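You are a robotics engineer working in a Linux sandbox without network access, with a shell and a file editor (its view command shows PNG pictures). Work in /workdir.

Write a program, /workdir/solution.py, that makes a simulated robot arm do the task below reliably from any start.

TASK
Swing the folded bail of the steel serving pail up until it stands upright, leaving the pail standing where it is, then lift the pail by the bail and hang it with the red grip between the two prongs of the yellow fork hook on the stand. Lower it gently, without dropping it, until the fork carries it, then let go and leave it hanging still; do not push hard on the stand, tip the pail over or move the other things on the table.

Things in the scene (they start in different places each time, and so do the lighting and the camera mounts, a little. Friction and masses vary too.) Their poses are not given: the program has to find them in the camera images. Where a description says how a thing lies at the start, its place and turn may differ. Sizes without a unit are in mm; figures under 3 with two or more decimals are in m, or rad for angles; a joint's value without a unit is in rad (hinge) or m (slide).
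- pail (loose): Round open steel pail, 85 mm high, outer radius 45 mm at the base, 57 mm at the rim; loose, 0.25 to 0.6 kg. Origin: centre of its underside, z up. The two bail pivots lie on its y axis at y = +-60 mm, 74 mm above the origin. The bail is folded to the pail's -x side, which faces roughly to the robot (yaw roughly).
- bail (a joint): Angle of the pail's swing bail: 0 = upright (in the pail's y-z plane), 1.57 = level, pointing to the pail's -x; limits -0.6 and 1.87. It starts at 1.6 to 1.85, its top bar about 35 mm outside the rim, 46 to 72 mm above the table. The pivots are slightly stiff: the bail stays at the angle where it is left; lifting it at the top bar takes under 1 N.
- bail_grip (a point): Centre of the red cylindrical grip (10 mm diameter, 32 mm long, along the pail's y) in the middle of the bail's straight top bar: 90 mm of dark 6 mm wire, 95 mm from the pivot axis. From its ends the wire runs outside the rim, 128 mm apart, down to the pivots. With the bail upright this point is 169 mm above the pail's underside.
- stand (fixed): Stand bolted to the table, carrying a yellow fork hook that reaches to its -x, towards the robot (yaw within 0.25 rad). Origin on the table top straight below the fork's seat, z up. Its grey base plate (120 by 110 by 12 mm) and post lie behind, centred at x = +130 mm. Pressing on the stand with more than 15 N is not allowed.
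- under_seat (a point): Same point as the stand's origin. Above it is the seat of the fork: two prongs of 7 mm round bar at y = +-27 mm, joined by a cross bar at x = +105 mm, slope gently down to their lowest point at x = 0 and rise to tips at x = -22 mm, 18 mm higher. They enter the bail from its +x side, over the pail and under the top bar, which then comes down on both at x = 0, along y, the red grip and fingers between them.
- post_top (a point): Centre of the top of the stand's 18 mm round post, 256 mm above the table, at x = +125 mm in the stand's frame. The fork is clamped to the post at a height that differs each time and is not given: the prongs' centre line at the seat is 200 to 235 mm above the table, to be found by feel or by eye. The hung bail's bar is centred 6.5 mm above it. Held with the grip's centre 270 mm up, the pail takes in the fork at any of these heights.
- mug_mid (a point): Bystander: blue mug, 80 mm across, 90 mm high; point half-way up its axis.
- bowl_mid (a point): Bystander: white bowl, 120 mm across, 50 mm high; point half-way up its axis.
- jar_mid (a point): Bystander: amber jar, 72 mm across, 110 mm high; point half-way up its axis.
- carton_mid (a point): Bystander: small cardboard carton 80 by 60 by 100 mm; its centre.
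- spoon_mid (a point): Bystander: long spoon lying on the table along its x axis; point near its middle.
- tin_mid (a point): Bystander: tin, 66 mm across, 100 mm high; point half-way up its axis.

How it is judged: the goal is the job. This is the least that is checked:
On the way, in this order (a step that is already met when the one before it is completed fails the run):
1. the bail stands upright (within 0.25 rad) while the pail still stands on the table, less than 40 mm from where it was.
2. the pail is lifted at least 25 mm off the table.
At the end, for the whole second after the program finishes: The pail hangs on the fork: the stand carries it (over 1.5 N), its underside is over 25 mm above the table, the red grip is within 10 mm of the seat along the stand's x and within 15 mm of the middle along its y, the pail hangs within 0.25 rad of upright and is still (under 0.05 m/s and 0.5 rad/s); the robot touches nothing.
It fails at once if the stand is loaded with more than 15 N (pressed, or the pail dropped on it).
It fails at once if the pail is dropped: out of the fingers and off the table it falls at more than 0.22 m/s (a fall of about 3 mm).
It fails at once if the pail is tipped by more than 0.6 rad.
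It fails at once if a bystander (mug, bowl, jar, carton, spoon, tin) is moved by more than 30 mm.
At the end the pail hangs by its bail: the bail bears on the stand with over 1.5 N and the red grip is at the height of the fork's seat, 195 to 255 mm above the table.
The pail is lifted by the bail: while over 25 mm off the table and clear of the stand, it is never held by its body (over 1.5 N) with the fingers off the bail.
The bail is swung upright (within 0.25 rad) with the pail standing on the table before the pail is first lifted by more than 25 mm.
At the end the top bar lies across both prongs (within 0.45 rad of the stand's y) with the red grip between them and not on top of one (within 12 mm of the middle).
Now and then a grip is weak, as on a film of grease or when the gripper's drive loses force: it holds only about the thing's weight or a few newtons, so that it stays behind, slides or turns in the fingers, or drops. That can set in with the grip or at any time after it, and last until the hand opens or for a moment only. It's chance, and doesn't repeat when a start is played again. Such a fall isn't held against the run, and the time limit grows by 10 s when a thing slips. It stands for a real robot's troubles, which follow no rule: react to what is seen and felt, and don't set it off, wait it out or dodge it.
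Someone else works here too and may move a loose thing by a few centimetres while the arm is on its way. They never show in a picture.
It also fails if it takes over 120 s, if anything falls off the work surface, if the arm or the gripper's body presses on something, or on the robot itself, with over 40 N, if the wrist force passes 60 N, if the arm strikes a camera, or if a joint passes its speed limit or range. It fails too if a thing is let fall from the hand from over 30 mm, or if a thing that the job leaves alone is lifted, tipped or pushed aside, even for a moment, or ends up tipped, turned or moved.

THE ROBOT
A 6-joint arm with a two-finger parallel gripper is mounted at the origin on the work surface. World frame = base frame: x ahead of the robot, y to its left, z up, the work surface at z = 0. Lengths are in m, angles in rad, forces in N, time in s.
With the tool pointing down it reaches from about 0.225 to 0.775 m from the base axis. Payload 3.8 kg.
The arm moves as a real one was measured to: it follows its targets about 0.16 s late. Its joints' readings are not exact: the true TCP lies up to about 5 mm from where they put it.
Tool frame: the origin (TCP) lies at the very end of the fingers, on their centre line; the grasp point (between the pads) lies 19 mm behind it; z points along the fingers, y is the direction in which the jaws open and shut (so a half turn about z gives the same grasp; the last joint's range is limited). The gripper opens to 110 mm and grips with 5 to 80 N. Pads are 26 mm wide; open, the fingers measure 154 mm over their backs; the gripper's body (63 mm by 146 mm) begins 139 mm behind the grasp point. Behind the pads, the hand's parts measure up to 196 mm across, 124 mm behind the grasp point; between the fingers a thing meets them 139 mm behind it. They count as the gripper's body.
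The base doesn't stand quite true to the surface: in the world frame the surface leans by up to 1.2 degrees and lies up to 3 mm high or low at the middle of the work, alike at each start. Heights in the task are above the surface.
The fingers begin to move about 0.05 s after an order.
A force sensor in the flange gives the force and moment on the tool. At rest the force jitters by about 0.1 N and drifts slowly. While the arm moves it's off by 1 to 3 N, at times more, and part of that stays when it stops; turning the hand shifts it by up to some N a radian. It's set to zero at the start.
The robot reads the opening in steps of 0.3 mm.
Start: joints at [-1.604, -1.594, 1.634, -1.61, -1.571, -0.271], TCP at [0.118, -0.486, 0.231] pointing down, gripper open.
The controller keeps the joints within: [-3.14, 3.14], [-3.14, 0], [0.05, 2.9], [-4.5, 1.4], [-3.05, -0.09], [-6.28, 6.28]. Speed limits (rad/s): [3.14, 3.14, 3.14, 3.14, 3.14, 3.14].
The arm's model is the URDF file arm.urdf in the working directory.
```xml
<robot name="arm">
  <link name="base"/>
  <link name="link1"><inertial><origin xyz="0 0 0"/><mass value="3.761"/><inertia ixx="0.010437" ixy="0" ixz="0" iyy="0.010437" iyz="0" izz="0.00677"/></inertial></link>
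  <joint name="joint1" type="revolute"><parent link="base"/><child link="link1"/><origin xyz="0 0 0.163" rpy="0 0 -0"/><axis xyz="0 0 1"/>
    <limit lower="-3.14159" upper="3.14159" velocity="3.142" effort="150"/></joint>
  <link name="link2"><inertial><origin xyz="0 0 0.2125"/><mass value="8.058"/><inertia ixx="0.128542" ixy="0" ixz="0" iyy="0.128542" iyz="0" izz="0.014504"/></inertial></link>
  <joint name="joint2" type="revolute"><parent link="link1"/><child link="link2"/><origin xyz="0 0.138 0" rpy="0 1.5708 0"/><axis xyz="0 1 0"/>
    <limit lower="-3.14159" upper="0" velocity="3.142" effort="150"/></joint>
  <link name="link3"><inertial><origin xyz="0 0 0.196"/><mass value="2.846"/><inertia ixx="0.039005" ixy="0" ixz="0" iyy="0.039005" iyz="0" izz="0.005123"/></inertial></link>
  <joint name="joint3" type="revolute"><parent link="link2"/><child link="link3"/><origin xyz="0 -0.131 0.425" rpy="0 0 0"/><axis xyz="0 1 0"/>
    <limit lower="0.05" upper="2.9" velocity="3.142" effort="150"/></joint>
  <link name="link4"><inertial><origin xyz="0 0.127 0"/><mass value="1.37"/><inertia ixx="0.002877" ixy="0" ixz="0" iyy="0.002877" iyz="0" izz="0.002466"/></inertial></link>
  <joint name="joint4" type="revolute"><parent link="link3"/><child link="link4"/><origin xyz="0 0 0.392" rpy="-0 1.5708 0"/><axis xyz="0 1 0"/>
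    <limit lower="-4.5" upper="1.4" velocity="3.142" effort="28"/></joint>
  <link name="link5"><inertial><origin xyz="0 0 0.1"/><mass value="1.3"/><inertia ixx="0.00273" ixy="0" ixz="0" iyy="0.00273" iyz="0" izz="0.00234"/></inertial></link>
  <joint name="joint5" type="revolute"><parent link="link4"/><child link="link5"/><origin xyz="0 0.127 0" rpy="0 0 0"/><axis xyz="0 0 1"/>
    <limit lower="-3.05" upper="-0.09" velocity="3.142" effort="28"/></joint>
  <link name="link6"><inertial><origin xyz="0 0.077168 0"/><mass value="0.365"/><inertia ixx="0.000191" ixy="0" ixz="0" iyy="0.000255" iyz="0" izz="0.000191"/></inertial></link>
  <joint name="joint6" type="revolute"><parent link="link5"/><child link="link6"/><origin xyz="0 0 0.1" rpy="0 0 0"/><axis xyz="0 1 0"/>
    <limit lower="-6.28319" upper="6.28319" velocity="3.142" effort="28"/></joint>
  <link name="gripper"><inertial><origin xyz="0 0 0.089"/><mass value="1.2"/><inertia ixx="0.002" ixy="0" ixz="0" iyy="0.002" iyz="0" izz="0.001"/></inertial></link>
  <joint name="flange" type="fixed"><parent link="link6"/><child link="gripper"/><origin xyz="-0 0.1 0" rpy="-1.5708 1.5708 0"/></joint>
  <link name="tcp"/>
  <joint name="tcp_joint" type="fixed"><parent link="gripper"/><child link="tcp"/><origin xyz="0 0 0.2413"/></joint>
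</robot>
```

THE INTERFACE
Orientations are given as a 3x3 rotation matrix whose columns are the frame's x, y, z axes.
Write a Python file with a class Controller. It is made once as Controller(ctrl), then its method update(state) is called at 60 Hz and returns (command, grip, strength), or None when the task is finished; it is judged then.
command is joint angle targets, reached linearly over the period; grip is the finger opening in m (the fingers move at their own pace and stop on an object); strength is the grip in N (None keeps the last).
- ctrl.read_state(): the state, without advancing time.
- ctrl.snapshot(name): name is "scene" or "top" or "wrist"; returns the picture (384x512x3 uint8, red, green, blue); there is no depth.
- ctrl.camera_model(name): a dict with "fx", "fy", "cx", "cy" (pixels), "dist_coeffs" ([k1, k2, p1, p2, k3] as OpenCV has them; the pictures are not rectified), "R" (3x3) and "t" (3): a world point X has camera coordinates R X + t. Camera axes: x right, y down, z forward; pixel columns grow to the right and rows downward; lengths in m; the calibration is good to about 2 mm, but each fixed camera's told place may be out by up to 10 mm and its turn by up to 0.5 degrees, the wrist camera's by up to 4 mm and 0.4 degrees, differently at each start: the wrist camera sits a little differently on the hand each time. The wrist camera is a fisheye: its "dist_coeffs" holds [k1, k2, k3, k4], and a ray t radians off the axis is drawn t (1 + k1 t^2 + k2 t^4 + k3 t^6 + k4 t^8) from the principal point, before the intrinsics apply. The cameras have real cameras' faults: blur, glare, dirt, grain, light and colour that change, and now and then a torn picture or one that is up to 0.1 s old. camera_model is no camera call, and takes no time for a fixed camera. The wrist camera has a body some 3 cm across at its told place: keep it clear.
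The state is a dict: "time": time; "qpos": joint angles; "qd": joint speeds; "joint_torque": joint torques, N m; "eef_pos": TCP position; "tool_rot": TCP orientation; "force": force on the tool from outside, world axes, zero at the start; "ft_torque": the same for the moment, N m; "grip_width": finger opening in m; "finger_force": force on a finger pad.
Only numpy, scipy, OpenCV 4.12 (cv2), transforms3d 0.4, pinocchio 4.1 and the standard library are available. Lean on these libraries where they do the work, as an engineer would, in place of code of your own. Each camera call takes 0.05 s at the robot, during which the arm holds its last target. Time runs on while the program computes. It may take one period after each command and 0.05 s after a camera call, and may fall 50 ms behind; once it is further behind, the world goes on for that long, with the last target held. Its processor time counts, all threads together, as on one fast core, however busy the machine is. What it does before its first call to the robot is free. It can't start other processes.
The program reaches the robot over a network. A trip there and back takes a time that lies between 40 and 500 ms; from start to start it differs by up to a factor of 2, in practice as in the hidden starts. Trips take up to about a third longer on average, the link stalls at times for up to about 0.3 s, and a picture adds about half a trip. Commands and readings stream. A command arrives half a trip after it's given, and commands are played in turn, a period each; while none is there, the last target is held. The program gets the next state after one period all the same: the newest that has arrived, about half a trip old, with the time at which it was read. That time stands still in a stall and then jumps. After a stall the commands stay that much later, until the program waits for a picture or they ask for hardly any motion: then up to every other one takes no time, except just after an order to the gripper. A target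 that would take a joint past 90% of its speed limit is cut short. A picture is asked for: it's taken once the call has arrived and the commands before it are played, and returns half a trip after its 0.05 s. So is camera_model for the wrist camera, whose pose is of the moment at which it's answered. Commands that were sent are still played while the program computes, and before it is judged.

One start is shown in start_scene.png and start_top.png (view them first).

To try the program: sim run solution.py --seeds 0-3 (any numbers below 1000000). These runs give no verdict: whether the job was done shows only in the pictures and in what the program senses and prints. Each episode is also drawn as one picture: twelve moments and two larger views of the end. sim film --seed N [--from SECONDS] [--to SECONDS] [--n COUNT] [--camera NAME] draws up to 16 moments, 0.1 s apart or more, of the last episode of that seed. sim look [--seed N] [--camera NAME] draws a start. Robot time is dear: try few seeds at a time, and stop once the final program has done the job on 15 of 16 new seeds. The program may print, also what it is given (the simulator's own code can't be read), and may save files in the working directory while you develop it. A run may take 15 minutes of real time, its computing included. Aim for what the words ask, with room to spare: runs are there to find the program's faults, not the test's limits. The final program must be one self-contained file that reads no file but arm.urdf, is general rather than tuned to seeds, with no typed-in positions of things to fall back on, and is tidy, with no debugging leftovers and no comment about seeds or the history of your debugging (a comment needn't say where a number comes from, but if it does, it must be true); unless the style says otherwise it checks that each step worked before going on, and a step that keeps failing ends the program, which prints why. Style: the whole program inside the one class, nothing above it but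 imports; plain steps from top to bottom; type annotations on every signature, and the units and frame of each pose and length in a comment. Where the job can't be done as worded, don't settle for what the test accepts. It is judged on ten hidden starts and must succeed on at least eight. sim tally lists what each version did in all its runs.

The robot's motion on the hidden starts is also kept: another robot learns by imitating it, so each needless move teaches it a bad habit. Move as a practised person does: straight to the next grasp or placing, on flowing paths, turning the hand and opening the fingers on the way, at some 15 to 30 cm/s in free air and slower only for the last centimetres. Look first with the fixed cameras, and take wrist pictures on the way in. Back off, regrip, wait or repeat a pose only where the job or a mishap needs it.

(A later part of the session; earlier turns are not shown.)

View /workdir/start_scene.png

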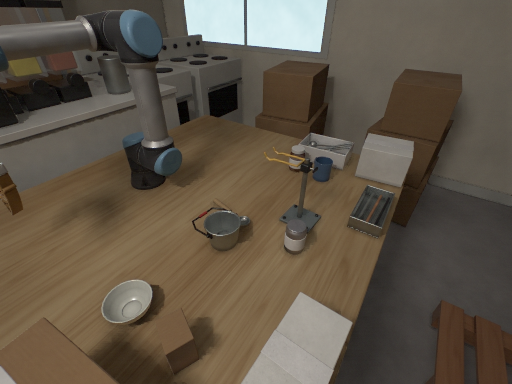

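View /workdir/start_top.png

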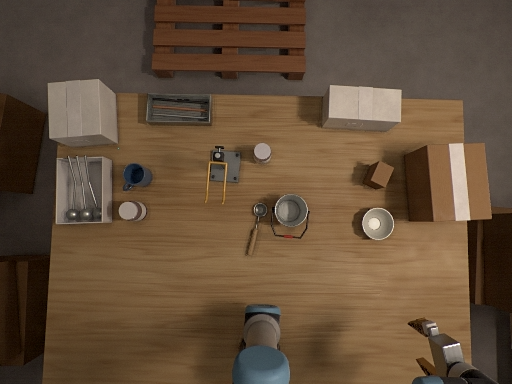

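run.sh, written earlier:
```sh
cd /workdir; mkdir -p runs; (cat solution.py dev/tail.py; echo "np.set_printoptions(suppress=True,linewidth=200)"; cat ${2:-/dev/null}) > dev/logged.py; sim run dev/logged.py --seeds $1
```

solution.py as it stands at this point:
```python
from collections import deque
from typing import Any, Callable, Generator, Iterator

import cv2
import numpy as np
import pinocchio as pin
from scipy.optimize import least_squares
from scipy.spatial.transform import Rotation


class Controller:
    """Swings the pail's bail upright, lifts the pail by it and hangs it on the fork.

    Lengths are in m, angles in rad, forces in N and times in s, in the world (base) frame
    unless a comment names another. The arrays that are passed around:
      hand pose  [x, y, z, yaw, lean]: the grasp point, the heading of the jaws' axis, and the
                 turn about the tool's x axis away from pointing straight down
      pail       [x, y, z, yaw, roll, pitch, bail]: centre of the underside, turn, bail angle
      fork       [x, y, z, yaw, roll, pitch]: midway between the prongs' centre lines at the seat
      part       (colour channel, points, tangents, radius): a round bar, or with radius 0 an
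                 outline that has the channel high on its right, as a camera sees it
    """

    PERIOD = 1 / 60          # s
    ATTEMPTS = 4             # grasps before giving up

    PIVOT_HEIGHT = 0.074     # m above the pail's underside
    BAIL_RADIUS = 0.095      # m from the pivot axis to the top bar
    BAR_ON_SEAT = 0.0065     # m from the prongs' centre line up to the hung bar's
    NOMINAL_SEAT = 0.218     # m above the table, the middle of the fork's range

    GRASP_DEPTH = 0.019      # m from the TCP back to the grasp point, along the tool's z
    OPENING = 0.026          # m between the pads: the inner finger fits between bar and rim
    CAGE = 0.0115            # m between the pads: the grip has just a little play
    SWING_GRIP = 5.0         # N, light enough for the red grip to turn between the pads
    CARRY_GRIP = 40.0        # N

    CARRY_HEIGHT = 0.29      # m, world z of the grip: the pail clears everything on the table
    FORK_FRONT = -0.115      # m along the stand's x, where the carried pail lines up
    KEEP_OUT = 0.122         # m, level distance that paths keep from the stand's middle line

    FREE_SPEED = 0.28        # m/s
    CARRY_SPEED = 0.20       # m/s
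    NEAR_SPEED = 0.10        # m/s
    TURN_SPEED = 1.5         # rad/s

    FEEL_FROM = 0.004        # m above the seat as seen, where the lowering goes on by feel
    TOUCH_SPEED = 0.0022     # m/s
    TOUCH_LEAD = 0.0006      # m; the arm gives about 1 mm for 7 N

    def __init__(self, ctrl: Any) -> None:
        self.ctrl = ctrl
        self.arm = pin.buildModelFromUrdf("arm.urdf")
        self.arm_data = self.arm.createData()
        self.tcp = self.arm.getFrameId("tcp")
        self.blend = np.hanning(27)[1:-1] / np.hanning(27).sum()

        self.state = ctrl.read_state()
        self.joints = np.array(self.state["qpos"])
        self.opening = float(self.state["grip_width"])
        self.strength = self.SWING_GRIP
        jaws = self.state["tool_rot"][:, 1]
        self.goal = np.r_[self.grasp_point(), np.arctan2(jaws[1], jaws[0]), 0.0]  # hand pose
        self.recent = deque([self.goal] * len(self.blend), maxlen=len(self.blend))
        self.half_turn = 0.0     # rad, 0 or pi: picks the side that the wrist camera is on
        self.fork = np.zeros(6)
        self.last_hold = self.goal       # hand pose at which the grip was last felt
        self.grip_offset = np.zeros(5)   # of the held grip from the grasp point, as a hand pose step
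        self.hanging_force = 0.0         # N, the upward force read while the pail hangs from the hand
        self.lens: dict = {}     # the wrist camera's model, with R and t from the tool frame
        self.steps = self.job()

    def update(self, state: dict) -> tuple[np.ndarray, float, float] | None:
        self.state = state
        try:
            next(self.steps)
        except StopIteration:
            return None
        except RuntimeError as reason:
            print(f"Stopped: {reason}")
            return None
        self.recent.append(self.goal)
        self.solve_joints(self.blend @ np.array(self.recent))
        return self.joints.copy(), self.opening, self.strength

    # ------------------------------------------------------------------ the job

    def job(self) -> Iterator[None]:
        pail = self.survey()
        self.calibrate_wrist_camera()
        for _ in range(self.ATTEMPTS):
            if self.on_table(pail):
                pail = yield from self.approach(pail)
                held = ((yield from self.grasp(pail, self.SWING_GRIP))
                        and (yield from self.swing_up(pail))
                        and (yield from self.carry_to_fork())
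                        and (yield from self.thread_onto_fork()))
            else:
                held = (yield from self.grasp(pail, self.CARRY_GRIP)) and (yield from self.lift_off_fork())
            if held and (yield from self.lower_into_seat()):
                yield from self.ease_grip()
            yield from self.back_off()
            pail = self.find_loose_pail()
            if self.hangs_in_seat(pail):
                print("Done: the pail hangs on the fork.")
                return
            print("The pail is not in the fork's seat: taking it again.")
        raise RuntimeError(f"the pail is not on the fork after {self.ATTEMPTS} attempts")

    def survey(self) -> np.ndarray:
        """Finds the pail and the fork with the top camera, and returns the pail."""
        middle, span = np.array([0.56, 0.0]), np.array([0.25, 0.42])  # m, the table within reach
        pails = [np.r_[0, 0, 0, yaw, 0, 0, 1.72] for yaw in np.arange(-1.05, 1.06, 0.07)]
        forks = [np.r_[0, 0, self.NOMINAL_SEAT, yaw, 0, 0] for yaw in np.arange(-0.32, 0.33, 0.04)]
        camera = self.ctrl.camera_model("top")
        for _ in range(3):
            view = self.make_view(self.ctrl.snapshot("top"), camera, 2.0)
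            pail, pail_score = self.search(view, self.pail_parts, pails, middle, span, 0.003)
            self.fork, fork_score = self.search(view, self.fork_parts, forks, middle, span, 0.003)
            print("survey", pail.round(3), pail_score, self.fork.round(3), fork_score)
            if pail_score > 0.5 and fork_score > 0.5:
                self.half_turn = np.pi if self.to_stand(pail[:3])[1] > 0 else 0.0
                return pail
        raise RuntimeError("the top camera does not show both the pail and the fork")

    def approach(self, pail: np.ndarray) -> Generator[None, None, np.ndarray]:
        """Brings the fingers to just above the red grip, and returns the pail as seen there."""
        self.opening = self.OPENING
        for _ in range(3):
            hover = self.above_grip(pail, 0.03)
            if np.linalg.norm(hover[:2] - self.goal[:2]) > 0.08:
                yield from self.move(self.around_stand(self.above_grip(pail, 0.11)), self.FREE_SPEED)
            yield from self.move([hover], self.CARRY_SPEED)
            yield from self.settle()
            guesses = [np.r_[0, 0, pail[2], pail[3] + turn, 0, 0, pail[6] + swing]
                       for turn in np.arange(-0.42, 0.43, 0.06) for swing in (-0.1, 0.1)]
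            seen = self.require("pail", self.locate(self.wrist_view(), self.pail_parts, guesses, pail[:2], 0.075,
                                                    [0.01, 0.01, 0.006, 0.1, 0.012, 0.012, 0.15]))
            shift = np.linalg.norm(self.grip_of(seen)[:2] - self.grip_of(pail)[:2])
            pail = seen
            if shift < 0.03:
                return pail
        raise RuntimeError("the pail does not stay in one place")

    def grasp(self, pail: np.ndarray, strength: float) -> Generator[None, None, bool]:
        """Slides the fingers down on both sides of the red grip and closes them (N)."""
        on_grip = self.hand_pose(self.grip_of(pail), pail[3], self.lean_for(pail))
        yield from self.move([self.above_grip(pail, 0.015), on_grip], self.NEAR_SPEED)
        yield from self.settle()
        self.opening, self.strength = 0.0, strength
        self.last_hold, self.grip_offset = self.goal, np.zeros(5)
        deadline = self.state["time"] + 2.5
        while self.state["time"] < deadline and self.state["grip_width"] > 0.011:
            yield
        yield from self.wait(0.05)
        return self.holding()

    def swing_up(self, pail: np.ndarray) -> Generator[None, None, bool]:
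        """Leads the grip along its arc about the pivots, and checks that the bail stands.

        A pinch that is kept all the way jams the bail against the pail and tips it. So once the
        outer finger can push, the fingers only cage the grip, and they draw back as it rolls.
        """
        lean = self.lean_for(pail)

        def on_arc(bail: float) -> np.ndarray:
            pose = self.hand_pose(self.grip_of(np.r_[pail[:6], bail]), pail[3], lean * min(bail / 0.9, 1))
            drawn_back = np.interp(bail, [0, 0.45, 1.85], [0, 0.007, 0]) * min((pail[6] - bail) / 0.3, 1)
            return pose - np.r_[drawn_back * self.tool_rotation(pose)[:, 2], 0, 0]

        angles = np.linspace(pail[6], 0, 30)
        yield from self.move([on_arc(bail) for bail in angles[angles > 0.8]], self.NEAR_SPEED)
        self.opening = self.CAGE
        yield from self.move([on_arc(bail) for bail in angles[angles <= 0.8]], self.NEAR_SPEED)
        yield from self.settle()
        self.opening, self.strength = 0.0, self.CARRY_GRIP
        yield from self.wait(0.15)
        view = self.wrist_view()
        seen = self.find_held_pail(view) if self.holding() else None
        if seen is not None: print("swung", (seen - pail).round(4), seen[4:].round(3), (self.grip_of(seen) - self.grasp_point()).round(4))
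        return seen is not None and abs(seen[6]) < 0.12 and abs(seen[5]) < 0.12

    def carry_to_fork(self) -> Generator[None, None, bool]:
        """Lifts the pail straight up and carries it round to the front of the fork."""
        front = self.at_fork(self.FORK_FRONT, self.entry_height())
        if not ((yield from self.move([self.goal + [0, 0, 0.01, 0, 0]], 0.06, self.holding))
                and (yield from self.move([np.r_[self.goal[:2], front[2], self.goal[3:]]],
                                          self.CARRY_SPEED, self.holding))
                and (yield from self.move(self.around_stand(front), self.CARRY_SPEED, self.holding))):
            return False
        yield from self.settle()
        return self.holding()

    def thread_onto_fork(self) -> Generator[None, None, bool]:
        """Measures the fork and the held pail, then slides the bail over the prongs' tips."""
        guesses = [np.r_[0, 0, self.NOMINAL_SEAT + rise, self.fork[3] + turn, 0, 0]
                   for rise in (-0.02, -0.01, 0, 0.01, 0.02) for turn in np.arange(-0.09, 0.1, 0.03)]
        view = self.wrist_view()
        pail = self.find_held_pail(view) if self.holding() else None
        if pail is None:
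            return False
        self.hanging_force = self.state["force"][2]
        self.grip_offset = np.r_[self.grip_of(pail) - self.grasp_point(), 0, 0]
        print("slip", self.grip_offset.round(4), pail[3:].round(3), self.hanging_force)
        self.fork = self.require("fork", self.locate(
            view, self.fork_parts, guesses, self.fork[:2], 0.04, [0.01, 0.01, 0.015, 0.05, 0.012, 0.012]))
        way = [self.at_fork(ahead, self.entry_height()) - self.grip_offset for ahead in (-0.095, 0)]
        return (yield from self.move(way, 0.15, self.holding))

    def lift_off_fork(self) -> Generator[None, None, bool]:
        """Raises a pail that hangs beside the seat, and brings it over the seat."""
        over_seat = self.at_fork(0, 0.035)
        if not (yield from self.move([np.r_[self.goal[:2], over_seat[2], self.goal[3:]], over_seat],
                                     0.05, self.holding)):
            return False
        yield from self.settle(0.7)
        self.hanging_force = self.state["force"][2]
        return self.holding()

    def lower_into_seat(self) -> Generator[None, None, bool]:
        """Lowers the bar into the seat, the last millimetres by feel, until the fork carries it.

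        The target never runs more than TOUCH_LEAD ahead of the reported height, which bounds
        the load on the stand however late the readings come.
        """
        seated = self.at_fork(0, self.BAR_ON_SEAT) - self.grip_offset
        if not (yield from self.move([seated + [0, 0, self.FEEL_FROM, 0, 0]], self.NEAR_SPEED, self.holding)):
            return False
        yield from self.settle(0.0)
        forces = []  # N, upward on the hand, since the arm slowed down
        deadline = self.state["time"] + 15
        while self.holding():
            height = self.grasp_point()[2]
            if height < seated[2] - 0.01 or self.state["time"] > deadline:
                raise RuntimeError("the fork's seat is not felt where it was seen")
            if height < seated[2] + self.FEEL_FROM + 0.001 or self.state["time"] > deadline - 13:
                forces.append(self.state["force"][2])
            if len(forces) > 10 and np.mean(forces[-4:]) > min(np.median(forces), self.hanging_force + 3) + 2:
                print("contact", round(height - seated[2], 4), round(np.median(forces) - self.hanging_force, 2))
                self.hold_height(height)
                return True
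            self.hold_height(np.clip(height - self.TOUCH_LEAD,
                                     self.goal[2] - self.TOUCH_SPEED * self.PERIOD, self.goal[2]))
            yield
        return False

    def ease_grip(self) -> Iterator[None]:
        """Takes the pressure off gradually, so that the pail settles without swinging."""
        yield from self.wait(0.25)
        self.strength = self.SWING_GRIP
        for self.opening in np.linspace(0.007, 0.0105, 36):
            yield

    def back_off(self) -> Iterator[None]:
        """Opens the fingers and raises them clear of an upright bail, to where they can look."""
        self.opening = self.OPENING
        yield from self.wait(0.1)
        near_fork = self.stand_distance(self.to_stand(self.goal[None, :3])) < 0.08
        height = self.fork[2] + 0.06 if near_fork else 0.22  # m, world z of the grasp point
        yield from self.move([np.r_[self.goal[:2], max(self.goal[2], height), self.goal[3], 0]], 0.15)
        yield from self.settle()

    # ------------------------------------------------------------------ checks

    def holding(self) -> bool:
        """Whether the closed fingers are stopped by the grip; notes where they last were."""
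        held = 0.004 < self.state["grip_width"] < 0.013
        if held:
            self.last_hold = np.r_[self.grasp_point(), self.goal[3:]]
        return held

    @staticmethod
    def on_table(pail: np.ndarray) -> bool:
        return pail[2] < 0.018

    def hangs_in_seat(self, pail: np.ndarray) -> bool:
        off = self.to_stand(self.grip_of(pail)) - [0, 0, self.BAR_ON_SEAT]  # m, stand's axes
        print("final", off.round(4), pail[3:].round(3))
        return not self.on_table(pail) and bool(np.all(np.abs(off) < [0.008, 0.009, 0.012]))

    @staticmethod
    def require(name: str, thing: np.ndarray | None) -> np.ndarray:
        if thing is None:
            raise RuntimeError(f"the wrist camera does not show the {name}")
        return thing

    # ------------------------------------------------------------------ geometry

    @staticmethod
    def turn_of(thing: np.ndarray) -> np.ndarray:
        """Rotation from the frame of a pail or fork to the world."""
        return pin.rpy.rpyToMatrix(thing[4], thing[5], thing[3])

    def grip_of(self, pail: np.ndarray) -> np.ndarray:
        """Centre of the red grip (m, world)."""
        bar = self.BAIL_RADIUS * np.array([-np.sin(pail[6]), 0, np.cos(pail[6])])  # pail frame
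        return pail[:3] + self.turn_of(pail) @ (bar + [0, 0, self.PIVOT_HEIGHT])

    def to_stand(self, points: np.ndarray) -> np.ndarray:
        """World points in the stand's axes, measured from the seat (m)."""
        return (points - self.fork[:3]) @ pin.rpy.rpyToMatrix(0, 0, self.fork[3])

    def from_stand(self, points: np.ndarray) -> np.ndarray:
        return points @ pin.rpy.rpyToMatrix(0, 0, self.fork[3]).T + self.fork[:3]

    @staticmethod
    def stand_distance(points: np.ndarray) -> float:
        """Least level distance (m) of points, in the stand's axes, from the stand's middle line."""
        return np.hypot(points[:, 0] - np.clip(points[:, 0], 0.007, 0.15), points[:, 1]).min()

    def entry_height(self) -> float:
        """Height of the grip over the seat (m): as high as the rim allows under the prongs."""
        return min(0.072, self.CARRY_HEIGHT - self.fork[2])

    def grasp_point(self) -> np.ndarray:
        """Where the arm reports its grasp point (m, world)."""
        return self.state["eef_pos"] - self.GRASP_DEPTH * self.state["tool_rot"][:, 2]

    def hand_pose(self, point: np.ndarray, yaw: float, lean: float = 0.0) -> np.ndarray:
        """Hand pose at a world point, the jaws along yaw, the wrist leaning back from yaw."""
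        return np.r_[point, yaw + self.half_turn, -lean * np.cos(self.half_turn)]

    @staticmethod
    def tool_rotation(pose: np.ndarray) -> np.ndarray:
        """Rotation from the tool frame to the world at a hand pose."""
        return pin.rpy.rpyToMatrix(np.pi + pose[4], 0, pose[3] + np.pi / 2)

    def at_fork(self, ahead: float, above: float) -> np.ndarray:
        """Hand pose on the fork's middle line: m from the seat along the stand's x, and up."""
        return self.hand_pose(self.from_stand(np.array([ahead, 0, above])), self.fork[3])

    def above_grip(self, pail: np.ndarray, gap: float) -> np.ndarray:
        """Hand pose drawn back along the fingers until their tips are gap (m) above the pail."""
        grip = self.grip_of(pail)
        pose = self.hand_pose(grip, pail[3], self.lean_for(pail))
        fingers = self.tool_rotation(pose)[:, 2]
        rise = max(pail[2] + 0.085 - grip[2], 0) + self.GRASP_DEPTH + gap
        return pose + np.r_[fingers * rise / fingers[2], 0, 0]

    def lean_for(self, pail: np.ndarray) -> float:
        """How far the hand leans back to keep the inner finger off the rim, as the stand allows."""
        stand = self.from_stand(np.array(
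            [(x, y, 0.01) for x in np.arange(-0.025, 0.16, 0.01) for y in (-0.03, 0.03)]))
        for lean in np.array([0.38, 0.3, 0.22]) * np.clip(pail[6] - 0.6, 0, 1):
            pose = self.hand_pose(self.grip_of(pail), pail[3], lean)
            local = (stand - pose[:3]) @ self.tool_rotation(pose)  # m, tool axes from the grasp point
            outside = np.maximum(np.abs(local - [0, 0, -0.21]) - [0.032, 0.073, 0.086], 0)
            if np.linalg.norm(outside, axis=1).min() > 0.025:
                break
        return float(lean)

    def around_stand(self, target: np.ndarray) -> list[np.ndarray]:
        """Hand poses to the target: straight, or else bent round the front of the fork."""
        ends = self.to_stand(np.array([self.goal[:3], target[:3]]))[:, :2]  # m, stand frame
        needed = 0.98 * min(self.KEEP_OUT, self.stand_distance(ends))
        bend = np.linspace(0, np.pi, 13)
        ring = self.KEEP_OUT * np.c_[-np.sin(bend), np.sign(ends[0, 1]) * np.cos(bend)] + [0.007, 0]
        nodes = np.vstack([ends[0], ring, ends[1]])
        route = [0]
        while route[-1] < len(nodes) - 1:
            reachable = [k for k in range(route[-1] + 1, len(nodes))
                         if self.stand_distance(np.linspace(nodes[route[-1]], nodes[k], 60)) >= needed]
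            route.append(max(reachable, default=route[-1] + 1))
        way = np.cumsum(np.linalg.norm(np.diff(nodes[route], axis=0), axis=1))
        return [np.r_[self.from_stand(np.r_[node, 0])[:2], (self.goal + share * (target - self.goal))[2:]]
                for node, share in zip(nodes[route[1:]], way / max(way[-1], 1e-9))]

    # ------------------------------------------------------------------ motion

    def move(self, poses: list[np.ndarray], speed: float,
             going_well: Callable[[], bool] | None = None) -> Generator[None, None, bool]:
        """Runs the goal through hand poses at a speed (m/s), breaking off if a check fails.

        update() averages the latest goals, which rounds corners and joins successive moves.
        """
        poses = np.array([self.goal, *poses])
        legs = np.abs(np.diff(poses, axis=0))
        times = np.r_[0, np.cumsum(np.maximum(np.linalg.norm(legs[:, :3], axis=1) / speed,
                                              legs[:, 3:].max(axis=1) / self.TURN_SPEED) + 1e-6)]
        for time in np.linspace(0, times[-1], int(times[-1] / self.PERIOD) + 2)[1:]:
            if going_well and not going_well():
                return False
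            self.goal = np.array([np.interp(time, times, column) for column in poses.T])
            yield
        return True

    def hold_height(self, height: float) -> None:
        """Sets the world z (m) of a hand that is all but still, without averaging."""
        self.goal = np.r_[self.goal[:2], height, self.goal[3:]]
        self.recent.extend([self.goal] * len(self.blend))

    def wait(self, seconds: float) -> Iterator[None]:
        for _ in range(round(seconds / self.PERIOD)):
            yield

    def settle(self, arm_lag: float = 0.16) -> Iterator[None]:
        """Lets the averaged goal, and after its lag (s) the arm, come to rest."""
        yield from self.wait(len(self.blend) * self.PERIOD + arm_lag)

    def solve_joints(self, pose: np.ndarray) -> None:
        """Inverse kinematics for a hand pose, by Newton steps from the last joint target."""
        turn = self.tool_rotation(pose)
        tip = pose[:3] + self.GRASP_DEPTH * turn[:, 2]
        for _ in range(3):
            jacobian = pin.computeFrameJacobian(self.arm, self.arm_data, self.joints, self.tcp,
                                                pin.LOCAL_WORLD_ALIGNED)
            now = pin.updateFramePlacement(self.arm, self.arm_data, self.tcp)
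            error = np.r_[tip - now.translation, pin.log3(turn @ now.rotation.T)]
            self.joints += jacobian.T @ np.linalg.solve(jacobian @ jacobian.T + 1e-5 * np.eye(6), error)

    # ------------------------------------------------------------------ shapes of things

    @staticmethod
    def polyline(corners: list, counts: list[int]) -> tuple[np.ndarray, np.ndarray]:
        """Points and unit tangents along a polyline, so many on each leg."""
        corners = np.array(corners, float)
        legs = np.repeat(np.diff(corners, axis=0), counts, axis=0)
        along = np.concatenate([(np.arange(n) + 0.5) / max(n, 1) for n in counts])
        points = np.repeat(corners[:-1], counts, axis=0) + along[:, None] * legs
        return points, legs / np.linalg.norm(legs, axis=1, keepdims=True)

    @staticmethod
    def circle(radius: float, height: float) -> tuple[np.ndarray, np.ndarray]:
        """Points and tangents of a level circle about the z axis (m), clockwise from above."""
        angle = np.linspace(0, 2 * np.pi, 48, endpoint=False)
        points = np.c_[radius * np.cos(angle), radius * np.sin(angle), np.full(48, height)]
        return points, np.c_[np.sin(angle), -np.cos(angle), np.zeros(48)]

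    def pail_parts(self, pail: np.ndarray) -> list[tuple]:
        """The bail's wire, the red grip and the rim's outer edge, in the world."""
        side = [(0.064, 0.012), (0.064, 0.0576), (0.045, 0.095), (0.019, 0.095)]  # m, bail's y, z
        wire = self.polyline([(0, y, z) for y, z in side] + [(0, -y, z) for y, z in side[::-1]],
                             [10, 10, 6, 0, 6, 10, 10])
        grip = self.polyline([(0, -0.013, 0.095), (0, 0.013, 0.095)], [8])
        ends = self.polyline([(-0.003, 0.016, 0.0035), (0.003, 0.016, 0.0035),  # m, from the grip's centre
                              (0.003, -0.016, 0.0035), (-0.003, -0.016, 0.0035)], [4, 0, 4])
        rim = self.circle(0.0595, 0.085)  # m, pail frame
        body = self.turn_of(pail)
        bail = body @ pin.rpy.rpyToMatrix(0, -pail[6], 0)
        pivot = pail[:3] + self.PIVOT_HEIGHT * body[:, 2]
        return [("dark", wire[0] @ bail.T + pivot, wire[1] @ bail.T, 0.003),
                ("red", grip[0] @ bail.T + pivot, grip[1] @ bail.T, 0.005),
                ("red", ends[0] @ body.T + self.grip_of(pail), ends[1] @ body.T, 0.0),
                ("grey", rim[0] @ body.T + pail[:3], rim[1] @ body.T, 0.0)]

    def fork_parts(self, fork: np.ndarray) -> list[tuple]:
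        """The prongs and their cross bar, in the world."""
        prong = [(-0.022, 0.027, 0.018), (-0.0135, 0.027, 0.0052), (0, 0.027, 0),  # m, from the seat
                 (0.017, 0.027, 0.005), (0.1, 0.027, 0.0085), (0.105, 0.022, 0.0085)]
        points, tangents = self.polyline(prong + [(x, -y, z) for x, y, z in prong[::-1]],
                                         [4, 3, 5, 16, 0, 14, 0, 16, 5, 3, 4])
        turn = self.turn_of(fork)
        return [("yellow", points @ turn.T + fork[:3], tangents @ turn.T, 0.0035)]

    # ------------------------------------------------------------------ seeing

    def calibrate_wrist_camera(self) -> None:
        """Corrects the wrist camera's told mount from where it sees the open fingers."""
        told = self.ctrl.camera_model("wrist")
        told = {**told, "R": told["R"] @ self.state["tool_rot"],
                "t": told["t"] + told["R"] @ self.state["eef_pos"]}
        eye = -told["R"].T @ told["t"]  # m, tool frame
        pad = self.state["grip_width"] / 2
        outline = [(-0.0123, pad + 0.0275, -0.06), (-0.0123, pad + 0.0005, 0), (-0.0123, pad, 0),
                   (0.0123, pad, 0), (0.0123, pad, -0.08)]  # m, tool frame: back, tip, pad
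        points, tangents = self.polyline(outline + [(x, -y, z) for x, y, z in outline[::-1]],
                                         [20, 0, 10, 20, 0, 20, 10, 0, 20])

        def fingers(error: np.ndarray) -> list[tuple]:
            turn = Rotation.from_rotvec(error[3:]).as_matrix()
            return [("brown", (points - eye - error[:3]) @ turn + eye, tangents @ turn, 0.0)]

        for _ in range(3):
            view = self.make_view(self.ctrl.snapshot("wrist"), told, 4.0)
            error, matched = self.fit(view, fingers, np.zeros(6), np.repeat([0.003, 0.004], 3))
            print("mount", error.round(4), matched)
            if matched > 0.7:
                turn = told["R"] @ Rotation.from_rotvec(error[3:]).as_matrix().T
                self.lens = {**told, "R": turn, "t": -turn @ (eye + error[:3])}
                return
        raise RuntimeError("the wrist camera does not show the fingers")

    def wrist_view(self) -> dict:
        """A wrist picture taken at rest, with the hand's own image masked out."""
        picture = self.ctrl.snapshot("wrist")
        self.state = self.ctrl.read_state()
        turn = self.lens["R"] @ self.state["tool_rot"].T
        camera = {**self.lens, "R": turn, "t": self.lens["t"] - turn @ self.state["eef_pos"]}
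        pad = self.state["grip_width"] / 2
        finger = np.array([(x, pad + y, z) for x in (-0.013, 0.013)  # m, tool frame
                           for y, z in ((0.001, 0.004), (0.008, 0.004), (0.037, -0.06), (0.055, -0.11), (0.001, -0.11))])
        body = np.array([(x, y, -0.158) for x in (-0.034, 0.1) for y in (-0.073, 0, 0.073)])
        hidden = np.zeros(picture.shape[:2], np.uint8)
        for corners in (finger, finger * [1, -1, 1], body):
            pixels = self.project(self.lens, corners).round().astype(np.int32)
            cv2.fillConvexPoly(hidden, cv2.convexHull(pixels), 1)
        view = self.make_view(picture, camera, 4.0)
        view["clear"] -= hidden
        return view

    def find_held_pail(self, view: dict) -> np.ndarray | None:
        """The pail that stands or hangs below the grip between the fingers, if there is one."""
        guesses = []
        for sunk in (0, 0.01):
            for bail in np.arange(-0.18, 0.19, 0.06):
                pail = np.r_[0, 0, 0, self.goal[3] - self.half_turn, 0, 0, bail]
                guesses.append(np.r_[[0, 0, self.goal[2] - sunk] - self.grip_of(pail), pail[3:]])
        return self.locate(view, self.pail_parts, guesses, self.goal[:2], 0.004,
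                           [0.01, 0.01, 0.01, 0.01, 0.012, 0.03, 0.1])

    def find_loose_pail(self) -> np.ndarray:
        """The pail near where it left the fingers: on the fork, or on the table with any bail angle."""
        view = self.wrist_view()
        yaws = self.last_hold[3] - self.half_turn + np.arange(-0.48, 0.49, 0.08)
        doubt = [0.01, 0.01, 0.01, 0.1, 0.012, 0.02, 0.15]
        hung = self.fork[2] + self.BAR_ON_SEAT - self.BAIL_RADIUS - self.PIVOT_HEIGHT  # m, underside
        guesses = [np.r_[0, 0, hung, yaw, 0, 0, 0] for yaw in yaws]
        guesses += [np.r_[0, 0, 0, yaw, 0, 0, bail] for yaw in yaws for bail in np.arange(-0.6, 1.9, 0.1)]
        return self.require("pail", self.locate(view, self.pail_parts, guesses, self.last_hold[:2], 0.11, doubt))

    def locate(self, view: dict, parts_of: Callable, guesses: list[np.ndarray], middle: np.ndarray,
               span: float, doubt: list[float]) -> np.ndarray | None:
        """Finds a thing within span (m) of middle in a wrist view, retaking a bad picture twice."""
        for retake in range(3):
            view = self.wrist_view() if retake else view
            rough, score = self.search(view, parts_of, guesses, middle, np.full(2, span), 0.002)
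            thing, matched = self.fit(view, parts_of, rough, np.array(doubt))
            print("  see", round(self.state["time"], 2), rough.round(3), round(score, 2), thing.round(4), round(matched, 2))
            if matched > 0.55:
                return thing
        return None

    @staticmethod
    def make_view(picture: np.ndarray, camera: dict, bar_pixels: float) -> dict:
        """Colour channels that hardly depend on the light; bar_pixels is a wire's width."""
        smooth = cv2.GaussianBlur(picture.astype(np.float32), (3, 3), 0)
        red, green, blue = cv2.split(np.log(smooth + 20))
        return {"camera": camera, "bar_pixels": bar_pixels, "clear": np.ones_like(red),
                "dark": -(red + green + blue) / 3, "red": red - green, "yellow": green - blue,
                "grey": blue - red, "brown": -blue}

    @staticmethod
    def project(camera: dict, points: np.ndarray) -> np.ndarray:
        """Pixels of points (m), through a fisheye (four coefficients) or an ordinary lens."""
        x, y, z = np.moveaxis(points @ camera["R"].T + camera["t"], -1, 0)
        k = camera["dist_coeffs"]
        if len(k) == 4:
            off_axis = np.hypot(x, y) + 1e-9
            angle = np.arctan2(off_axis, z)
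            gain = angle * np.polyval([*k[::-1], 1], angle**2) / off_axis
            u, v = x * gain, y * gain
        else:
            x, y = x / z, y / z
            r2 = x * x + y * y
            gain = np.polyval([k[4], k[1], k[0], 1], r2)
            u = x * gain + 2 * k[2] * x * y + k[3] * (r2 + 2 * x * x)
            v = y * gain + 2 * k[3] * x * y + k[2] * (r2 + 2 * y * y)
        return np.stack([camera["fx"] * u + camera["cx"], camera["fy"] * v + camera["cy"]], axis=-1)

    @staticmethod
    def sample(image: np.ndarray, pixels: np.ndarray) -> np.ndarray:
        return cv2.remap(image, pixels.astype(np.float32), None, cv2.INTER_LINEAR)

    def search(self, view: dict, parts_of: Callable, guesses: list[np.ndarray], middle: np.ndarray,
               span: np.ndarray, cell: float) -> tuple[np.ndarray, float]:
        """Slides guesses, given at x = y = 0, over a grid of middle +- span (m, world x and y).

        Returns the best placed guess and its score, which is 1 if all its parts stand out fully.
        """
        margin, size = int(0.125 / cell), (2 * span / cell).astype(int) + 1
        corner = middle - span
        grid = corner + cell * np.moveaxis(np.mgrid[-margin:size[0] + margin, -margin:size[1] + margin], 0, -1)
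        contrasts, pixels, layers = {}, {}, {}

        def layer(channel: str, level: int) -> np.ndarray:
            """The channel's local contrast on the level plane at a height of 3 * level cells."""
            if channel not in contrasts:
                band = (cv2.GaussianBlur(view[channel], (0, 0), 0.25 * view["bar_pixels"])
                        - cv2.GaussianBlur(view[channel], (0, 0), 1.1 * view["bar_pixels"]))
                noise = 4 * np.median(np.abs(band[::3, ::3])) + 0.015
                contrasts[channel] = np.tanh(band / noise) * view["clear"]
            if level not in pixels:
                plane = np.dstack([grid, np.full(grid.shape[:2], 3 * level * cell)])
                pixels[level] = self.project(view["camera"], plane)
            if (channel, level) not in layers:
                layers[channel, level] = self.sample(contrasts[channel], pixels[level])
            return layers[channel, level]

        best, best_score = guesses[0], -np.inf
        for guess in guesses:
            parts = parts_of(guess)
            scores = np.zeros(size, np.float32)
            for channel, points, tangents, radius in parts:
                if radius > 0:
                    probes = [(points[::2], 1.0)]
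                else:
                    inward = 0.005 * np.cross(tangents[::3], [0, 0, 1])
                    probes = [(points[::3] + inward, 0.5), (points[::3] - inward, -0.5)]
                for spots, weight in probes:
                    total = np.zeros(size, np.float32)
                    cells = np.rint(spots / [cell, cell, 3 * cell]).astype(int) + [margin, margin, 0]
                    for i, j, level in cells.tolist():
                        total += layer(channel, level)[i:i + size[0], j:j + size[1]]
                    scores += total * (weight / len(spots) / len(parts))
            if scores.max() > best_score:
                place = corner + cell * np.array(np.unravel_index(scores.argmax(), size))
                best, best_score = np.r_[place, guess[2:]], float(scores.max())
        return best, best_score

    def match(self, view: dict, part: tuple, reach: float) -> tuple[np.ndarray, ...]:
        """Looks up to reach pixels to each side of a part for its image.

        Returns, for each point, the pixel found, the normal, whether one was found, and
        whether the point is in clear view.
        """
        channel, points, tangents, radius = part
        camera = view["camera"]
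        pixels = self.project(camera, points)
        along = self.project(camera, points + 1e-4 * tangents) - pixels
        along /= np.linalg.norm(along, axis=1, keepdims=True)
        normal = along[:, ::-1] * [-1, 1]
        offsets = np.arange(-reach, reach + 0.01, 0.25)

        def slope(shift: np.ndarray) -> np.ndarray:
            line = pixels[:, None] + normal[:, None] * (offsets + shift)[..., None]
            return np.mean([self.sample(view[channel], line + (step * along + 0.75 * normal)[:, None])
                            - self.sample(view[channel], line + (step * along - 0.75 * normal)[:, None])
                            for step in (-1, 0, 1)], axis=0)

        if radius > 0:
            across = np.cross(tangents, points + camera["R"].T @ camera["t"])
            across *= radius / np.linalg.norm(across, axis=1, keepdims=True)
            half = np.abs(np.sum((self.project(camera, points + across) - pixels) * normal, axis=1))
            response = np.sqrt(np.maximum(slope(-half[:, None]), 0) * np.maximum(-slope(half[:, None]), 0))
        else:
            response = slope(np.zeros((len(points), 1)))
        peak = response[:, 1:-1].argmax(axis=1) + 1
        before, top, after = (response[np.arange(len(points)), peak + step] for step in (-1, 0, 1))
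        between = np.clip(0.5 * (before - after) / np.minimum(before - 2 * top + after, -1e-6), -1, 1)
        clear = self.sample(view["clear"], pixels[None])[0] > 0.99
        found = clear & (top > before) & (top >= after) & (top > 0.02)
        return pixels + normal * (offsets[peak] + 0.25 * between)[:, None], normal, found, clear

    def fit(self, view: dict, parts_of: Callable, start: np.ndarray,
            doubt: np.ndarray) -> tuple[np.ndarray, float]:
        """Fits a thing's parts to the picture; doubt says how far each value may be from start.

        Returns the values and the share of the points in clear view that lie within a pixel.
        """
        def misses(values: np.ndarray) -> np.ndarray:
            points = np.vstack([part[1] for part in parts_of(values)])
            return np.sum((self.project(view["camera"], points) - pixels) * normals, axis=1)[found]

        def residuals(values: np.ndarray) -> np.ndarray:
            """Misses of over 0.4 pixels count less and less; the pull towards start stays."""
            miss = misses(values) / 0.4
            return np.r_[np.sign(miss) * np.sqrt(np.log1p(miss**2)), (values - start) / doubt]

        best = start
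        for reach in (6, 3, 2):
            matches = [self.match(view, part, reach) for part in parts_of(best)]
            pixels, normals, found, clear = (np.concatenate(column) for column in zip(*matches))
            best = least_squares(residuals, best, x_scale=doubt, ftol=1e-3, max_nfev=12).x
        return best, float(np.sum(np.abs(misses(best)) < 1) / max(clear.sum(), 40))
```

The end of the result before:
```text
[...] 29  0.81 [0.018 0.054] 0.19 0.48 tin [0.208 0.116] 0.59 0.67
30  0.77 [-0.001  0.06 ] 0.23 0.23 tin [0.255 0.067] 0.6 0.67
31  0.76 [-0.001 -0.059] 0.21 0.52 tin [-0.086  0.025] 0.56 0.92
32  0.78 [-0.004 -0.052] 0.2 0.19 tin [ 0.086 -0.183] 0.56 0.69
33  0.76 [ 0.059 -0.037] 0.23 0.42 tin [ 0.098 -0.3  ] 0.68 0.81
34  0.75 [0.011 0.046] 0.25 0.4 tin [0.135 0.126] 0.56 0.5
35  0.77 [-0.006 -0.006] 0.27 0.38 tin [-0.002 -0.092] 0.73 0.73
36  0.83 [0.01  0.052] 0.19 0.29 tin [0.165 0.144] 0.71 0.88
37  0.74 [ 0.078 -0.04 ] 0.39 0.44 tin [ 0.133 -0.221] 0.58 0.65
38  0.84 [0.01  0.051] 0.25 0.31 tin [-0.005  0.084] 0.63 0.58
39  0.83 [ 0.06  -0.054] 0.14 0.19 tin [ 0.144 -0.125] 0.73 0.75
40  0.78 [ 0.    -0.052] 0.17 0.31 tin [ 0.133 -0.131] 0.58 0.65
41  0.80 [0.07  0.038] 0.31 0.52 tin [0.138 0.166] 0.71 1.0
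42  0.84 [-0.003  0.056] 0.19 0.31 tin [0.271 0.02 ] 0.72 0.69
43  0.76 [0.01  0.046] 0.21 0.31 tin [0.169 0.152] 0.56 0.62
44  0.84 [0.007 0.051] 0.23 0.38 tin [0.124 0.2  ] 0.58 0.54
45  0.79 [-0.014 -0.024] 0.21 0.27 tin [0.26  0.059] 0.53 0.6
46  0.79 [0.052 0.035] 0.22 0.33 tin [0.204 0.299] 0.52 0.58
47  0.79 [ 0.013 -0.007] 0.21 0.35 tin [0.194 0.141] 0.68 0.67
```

```bash
cd /workdir; python3 - <<'E'
s=open('solution.py').read()
s=s.replace('''                self.half_turn = np.pi if self.to_stand(pail[:3])[1] > 0 else 0.0
                return pail
        raise RuntimeError("the top camera does not show both the pail and the fork")
''','''                break
        else:
            raise RuntimeError("the top camera does not show both the pail and the fork")
        _, lid_score = self.search(view, self.lid_parts, [np.zeros(3)], self.fork[:2], np.full(2, 0.045), 0.003)
        if lid_score > 0.38:
            raise RuntimeError("something stands under the fork, where the pail must hang, and may not be moved")
        self.half_turn = np.pi if self.to_stand(pail[:3])[1] > 0 else 0.0  # camera away from the stand
        return pail
''')
s=s.replace('''    # ------------------------------------------------------------------ seeing
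''','''    def lid_parts(self, foot: np.ndarray) -> list[tuple]:
        """The outline of the top of a tin or jar that stands at foot (m, world)."""
        points, tangents = self.circle(0.033, 0.1)
        return [("grey", points + foot, tangents, 0.0)]

    # ------------------------------------------------------------------ seeing
''').replace('FEEL_FROM = 0.004','FEEL_FROM = 0.005')
open('solution.py','w').write(s)
E
cat > dev/exp2.py <<'E'
_L=Controller
class Controller(_L):
    def carry_to_fork(s):
        s.strength=5; yield from s.wait(.6); f0=s.state['force'][2]
        yield from s.move([s.goal-[0,0,.003,0,0]],.005); yield from s.settle(.6)
        print('SLIPFORCE',s.state['force'][2]-f0)
        s.opening=.012; yield from s.wait(.3); yield from s.move([s.goal+[0,0,.003,0,0]],.02); yield from s.settle(.3); s.opening=0; s.strength=40; yield from s.wait(.7)
        print('REST',s.state['force'][2])
        return (yield from super().carry_to_fork())
E
bash dev/run.sh 6-11 dev/exp2.py
```

```text
seed 6: ran (25.87 s, 0.68 s of it while the program computed)
  peaks (forces smoothed over 0.04 s; joint_speed as a share of its limit): {'wrist_N': 7.99, 'joint_speed': 0.33}
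  printed:
    survey [ 0.505  0.102  0.    -0.14   0.     0.     1.72 ] 0.7349365949630737 [ 0.592 -0.09   0.218 -0.08   0.     0.   ] 0.8791010975837708
    mount [0.0014 0.0007 0.0039 0.0013 0.0005 0.0024] 1.0
      see 4.86 [ 0.512  0.111  0.    -0.08   0.     0.     1.62 ] 0.74 [ 0.5093  0.1109  0.003  -0.0742 -0.0012  0.0049  1.617 ] 0.97
      see 9.43 [ 0.51   0.109 -0.007 -0.074  0.     0.     0.   ] 0.7 [ 0.5071  0.1105  0.0053 -0.0798 -0.0076  0.027   0.0204] 0.89
    swung [-0.0021 -0.0004  0.0022 -0.0056 -0.0064  0.0221 -1.5965] [-0.008  0.027  0.02 ] [-0.0002  0.0005  0.0022]
    SLIPFORCE 8.497590070568435
    REST -0.37955425746060734
      see 16.41 [ 0.477 -0.081  0.121 -0.08   0.     0.     0.   ] 0.6 [ 0.4759 -0.0804  0.1206 -0.0918  0.0057  0.0108  0.0075] 0.82
    slip [-0.0002 -0.0009  0.      0.      0.    ] [-0.092  0.006  0.011  0.007] -5.659572328654405
      see 16.41 [ 0.594 -0.088  0.208 -0.08   0.     0.   ] 0.96 [ 0.5945 -0.0891  0.2061 -0.0791  0.0034 -0.0164] 1.0
    contact -0.0011 0.39
      see 24.07 [ 0.595 -0.088  0.044 -0.079  0.     0.     0.   ] 0.77 [ 0.5934 -0.0868  0.0365 -0.0808  0.0133  0.0004 -0.0055] 0.8
    final [-0.0007 -0.0001 -0.0072] [-0.081  0.013  0.    -0.006]
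    Done: the pail hangs on the fork.
    saved 5
seed 7: ran (25.62 s, 0.83 s of it while the program computed)
  peaks (forces smoothed over 0.04 s; joint_speed as a share of its limit): {'wrist_N': 7.56, 'joint_speed': 0.33}
  printed:
    survey [ 0.598 -0.072  0.    -0.07   0.     0.     1.72 ] 0.8315112590789795 [0.58  0.117 0.218 0.16  0.    0.   ] 0.9607557058334351
    mount [ 0.0019 -0.0007  0.0026  0.0026 -0.002   0.0018] 1.0
      see 4.53 [ 0.603 -0.067  0.    -0.07   0.     0.     1.82 ] 0.72 [ 0.5997 -0.0651 -0.0005 -0.0425  0.0084  0.0179  1.7416] 0.76
      see 9.29 [ 0.605 -0.065 -0.    -0.042  0.     0.    -0.06 ] 0.68 [ 0.5987 -0.0654  0.0033 -0.0489 -0.0034 -0.003  -0.0667] 0.77
    swung [-0.001  -0.0002  0.0038 -0.0065 -0.0117 -0.021  -1.8083] [-0.003 -0.003 -0.067] [0.0019 0.0016 0.0037]
    SLIPFORCE 7.840013584529154
    REST 0.3836764131665058
      see 16.32 [ 0.468  0.099  0.121  0.16   0.     0.    -0.06 ] 0.64 [ 0.4614  0.0994  0.1236  0.1487 -0.0022  0.0105 -0.0483] 0.6
    slip [0.0013 0.0021 0.0027 0.     0.    ] [ 0.149 -0.002  0.011 -0.048] -4.195943020934073
      see 16.32 [0.578 0.125 0.218 0.13  0.    0.   ] 0.97 [ 0.581   0.1255  0.2142  0.1745  0.0031 -0.0079] 0.93
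    contact -0.0004 0.44
      see 23.73 [0.578 0.125 0.052 0.174 0.    0.    0.   ] 0.86 [ 0.577   0.1255  0.0497  0.1616  0.0066 -0.0029 -0.0144] 0.68
    final [-0.003  -0.0005 -0.002 ] [ 0.162  0.007 -0.003 -0.014]
    Done: the pail hangs on the fork.
    saved 4
seed 8: ran (38.83 s, 0.74 s of it while the program computed)
  peaks (forces smoothed over 0.04 s; joint_speed as a share of its limit): {'wrist_N': 8.8, 'joint_speed': 0.27}; upsets: ['pail was moved 16 mm at 4.8 s']
  printed:
    survey [0.589 0.15  0.    0.14  0.    0.    1.72 ] 0.7844527959823608 [ 0.646 -0.132  0.218 -0.08   0.     0.   ] 0.9798218011856079
    mount [ 0.0004 -0.002   0.0019 -0.0031  0.0022 -0.004 ] 1.0
      see 5.22 [0.6   0.167 0.    0.14  0.    0.    1.82 ] 0.79 [ 0.5966  0.1697  0.0015  0.1378  0.0068 -0.0018  1.7128] 0.96
      see 10.06 [0.596 0.171 0.001 0.138 0.    0.    0.   ] 0.63 [0.5946 0.169  0.0034 0.1423 0.005  0.0165 0.0098] 0.69
    swung [-0.0021 -0.0008  0.0019  0.0045 -0.0019  0.0183 -1.703 ] [0.005 0.016 0.01 ] [ 0.     -0.0001  0.0019]
    SLIPFORCE 8.562592799075667
    REST -0.012565679240559152
      see 17.5 [ 0.531 -0.127  0.111 -0.08   0.     0.     0.   ] 0.49 [ 0.5293 -0.1226  0.121  -0.0764  0.0033  0.0148  0.0058] 0.71
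    slip [-0.0001 -0.0006  0.0003  0.      0.    ] [-0.076  0.003  0.015  0.006] -4.328202993957559
      see 17.5 [ 0.648 -0.126  0.208 -0.05   0.     0.   ] 1.0 [ 0.6455 -0.1258  0.2119 -0.0567  0.0075 -0.0224] 0.99
    contact -0.001 0.21
      see 25.26 [ 0.647 -0.125  0.049 -0.057  0.     0.     0.   ] 0.83 [ 0.6466 -0.1248  0.0373 -0.053   0.0082  0.0007  0.0193] 0.75
    final [-0.0007 -0.0003 -0.012 ] [-0.053  0.008  0.001  0.019]
    The pail is not in the fork's seat: taking it again.
    Stopped: the fork's seat is not felt where it was seen
    saved 7
seed 9: ran (26.33 s, 0.62 s of it while the program computed)
  peaks (forces smoothed over 0.04 s; joint_speed as a share of its limit): {'wrist_N': 9.14, 'joint_speed': 0.26}; upsets: ['pail was moved 22 mm at 3.5 s']
  printed:
    survey [ 0.703 -0.198  0.     0.07   0.     0.     1.72 ] 0.6886391043663025 [0.58  0.237 0.218 0.2   0.    0.   ] 0.7944852113723755
    mount [ 0.0012  0.0016  0.0016  0.0007  0.0049 -0.0009] 1.0
      see 3.98 [ 0.678 -0.205  0.     0.13   0.     0.     1.82 ] 0.69 [ 0.6758 -0.2077  0.0025  0.1032  0.0028  0.0034  1.7098] 0.97
      see 8.62 [ 0.676 -0.206  0.002  0.103  0.     0.     0.   ] 0.73 [ 0.6737 -0.2081  0.0009  0.0681 -0.0025  0.0202 -0.0093] 0.78
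    swung [-0.0021 -0.0003 -0.0016 -0.0351 -0.0053  0.0167 -1.7191] [-0.002  0.02  -0.009] [ 0.0016  0.0008 -0.0016]
    SLIPFORCE 9.201213891747939
    REST -0.5213672433712807
      see 16.82 [0.467 0.214 0.121 0.2   0.    0.    0.   ] 0.72 [ 0.4651  0.2153  0.1209  0.1957  0.0058  0.0083 -0.0074] 0.78
    slip [0.0001 0.0007 0.0002 0.     0.    ] [ 0.196  0.006  0.008 -0.007] -3.5880539881325957
      see 16.82 [0.576 0.243 0.208 0.26  0.    0.   ] 0.98 [ 0.5635  0.2375  0.2225  0.2242  0.0054 -0.0006] 0.99
    contact -0.0019 0.46
      see 24.58 [0.563 0.237 0.06  0.224 0.    0.    0.   ] 0.85 [0.5626 0.2376 0.0581 0.2271 0.0034 0.0029 0.0024] 0.83
    final [-0.0006 -0.0003 -0.0019] [0.227 0.003 0.003 0.002]
    Done: the pail hangs on the fork.
    saved 6
seed 10: ran (39.73 s, 0.6 s of it while the program computed)
  peaks (forces smoothed over 0.04 s; joint_speed as a share of its limit): {'wrist_N': 7.88, 'joint_speed': 0.34}
  printed:
    survey [ 0.565  0.153  0.    -0.28   0.     0.     1.72 ] 0.8040453791618347 [ 0.526 -0.267  0.218  0.16   0.     0.   ] 0.9473955631256104
    mount [ 0.0001 -0.0032  0.0002  0.0007 -0.0014  0.003 ] 1.0
      see 5.13 [ 0.564  0.154  0.    -0.28   0.     0.     1.82 ] 0.85 [ 0.5649  0.154  -0.0012 -0.2792 -0.006  -0.0029  1.8108] 0.99
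      see 9.88 [ 0.565  0.157 -0.001 -0.279  0.     0.     0.   ] 0.74 [ 0.5646  0.1548  0.0015 -0.3123  0.0002 -0.013  -0.0027] 0.87
    swung [-0.0003  0.0008  0.0027 -0.0332  0.0062 -0.0102 -1.8135] [ 0.    -0.013 -0.003] [-0.0019  0.0003  0.0027]
    SLIPFORCE 8.147668334799908
    REST 0.04582168004332909
      see 18.1 [ 0.412 -0.285  0.121  0.16   0.     0.     0.   ] 0.69 [ 0.4121 -0.2859  0.1234  0.1287 -0.0046 -0.0108 -0.0119] 0.82
    slip [-0.0011 -0.0002  0.0027  0.      0.    ] [ 0.129 -0.005 -0.011 -0.012] -3.254347600704331
      see 18.1 [ 0.52  -0.265  0.238  0.16   0.     0.   ] 0.96 [ 0.5245 -0.2641  0.2342  0.1728  0.0094 -0.0124] 0.97
    contact -0.0017 0.45
      see 25.82 [ 0.524 -0.264  0.072  0.173  0.     0.     0.   ] 0.86 [ 0.5237 -0.263   0.0542  0.1686  0.0215 -0.0016 -0.0117] 0.87
    final [ 0.0003 -0.0024 -0.0176] [ 0.169  0.022 -0.002 -0.012]
    The pail is not in the fork's seat: taking it again.
    Stopped: the fork's seat is not felt where it was seen
    saved 9
seed 11: ran (30.51 s, 0.62 s of it while the program computed)
  peaks (forces smoothed over 0.04 s; joint_speed as a share of its limit): {'wrist_N': 7.7, 'joint_speed': 0.37}
  printed:
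    survey [ 0.565  0.285  0.    -0.14   0.     0.     1.72 ] 0.8601272106170654 [ 0.472 -0.264  0.218 -0.2    0.     0.   ] 0.8660165071487427
    mount [-0.0013 -0.0001  0.0003 -0.0059  0.0006 -0.0002] 1.0
      see 5.86 [ 0.578  0.286  0.    -0.14   0.     0.     1.82 ] 0.77 [ 0.576   0.2866  0.0007 -0.1636  0.0079 -0.001   1.7341] 0.97
      see 10.88 [ 0.576  0.285  0.001 -0.164  0.     0.     0.   ] 0.83 [ 0.5732  0.2862  0.0017 -0.171   0.0054  0.0262  0.0257] 0.85
    swung [-0.0028 -0.0003  0.001  -0.0074 -0.0025  0.0272 -1.7084] [0.005 0.026 0.026] [-0.0006 -0.0003  0.001 ]
    SLIPFORCE 7.7686580315666065
    REST 0.4795281902490407
      see 19.87 [ 0.359 -0.241  0.121 -0.2    0.     0.     0.   ] 0.7 [ 0.3568 -0.24    0.1215 -0.2083  0.0067  0.028   0.0308] 0.69
    slip [-0.0009 -0.0007  0.0008  0.      0.    ] [-0.208  0.007  0.028  0.031] -4.6940777997168475
      see 19.87 [ 0.48  -0.262  0.228 -0.23   0.     0.   ] 0.98 [ 0.48   -0.2659  0.2193 -0.1847  0.0092 -0.0108] 0.94
    contact -0.0023 0.28
      see 28.73 [ 0.483 -0.265  0.057 -0.185  0.     0.     0.   ] 0.81 [ 0.4808 -0.2645  0.0475 -0.1817  0.0079 -0.0002  0.0012] 0.78
    final [ 0.0004  0.0001 -0.0093] [-0.182  0.008 -0.     0.001]
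    Done: the pail hangs on the fork.
    saved 8
seed 6 drawn, picture: /workdir/pics/film_13_6.png
seed 7 drawn, picture: /workdir/pics/film_13_7.png
seed 8 drawn, picture: /workdir/pics/film_13_8.png
seed 9 drawn, picture: /workdir/pics/film_13_9.png
seed 10 drawn, picture: /workdir/pics/film_13_10.png
seed 11 drawn, picture: /workdir/pics/film_13_11.png
6 run
```

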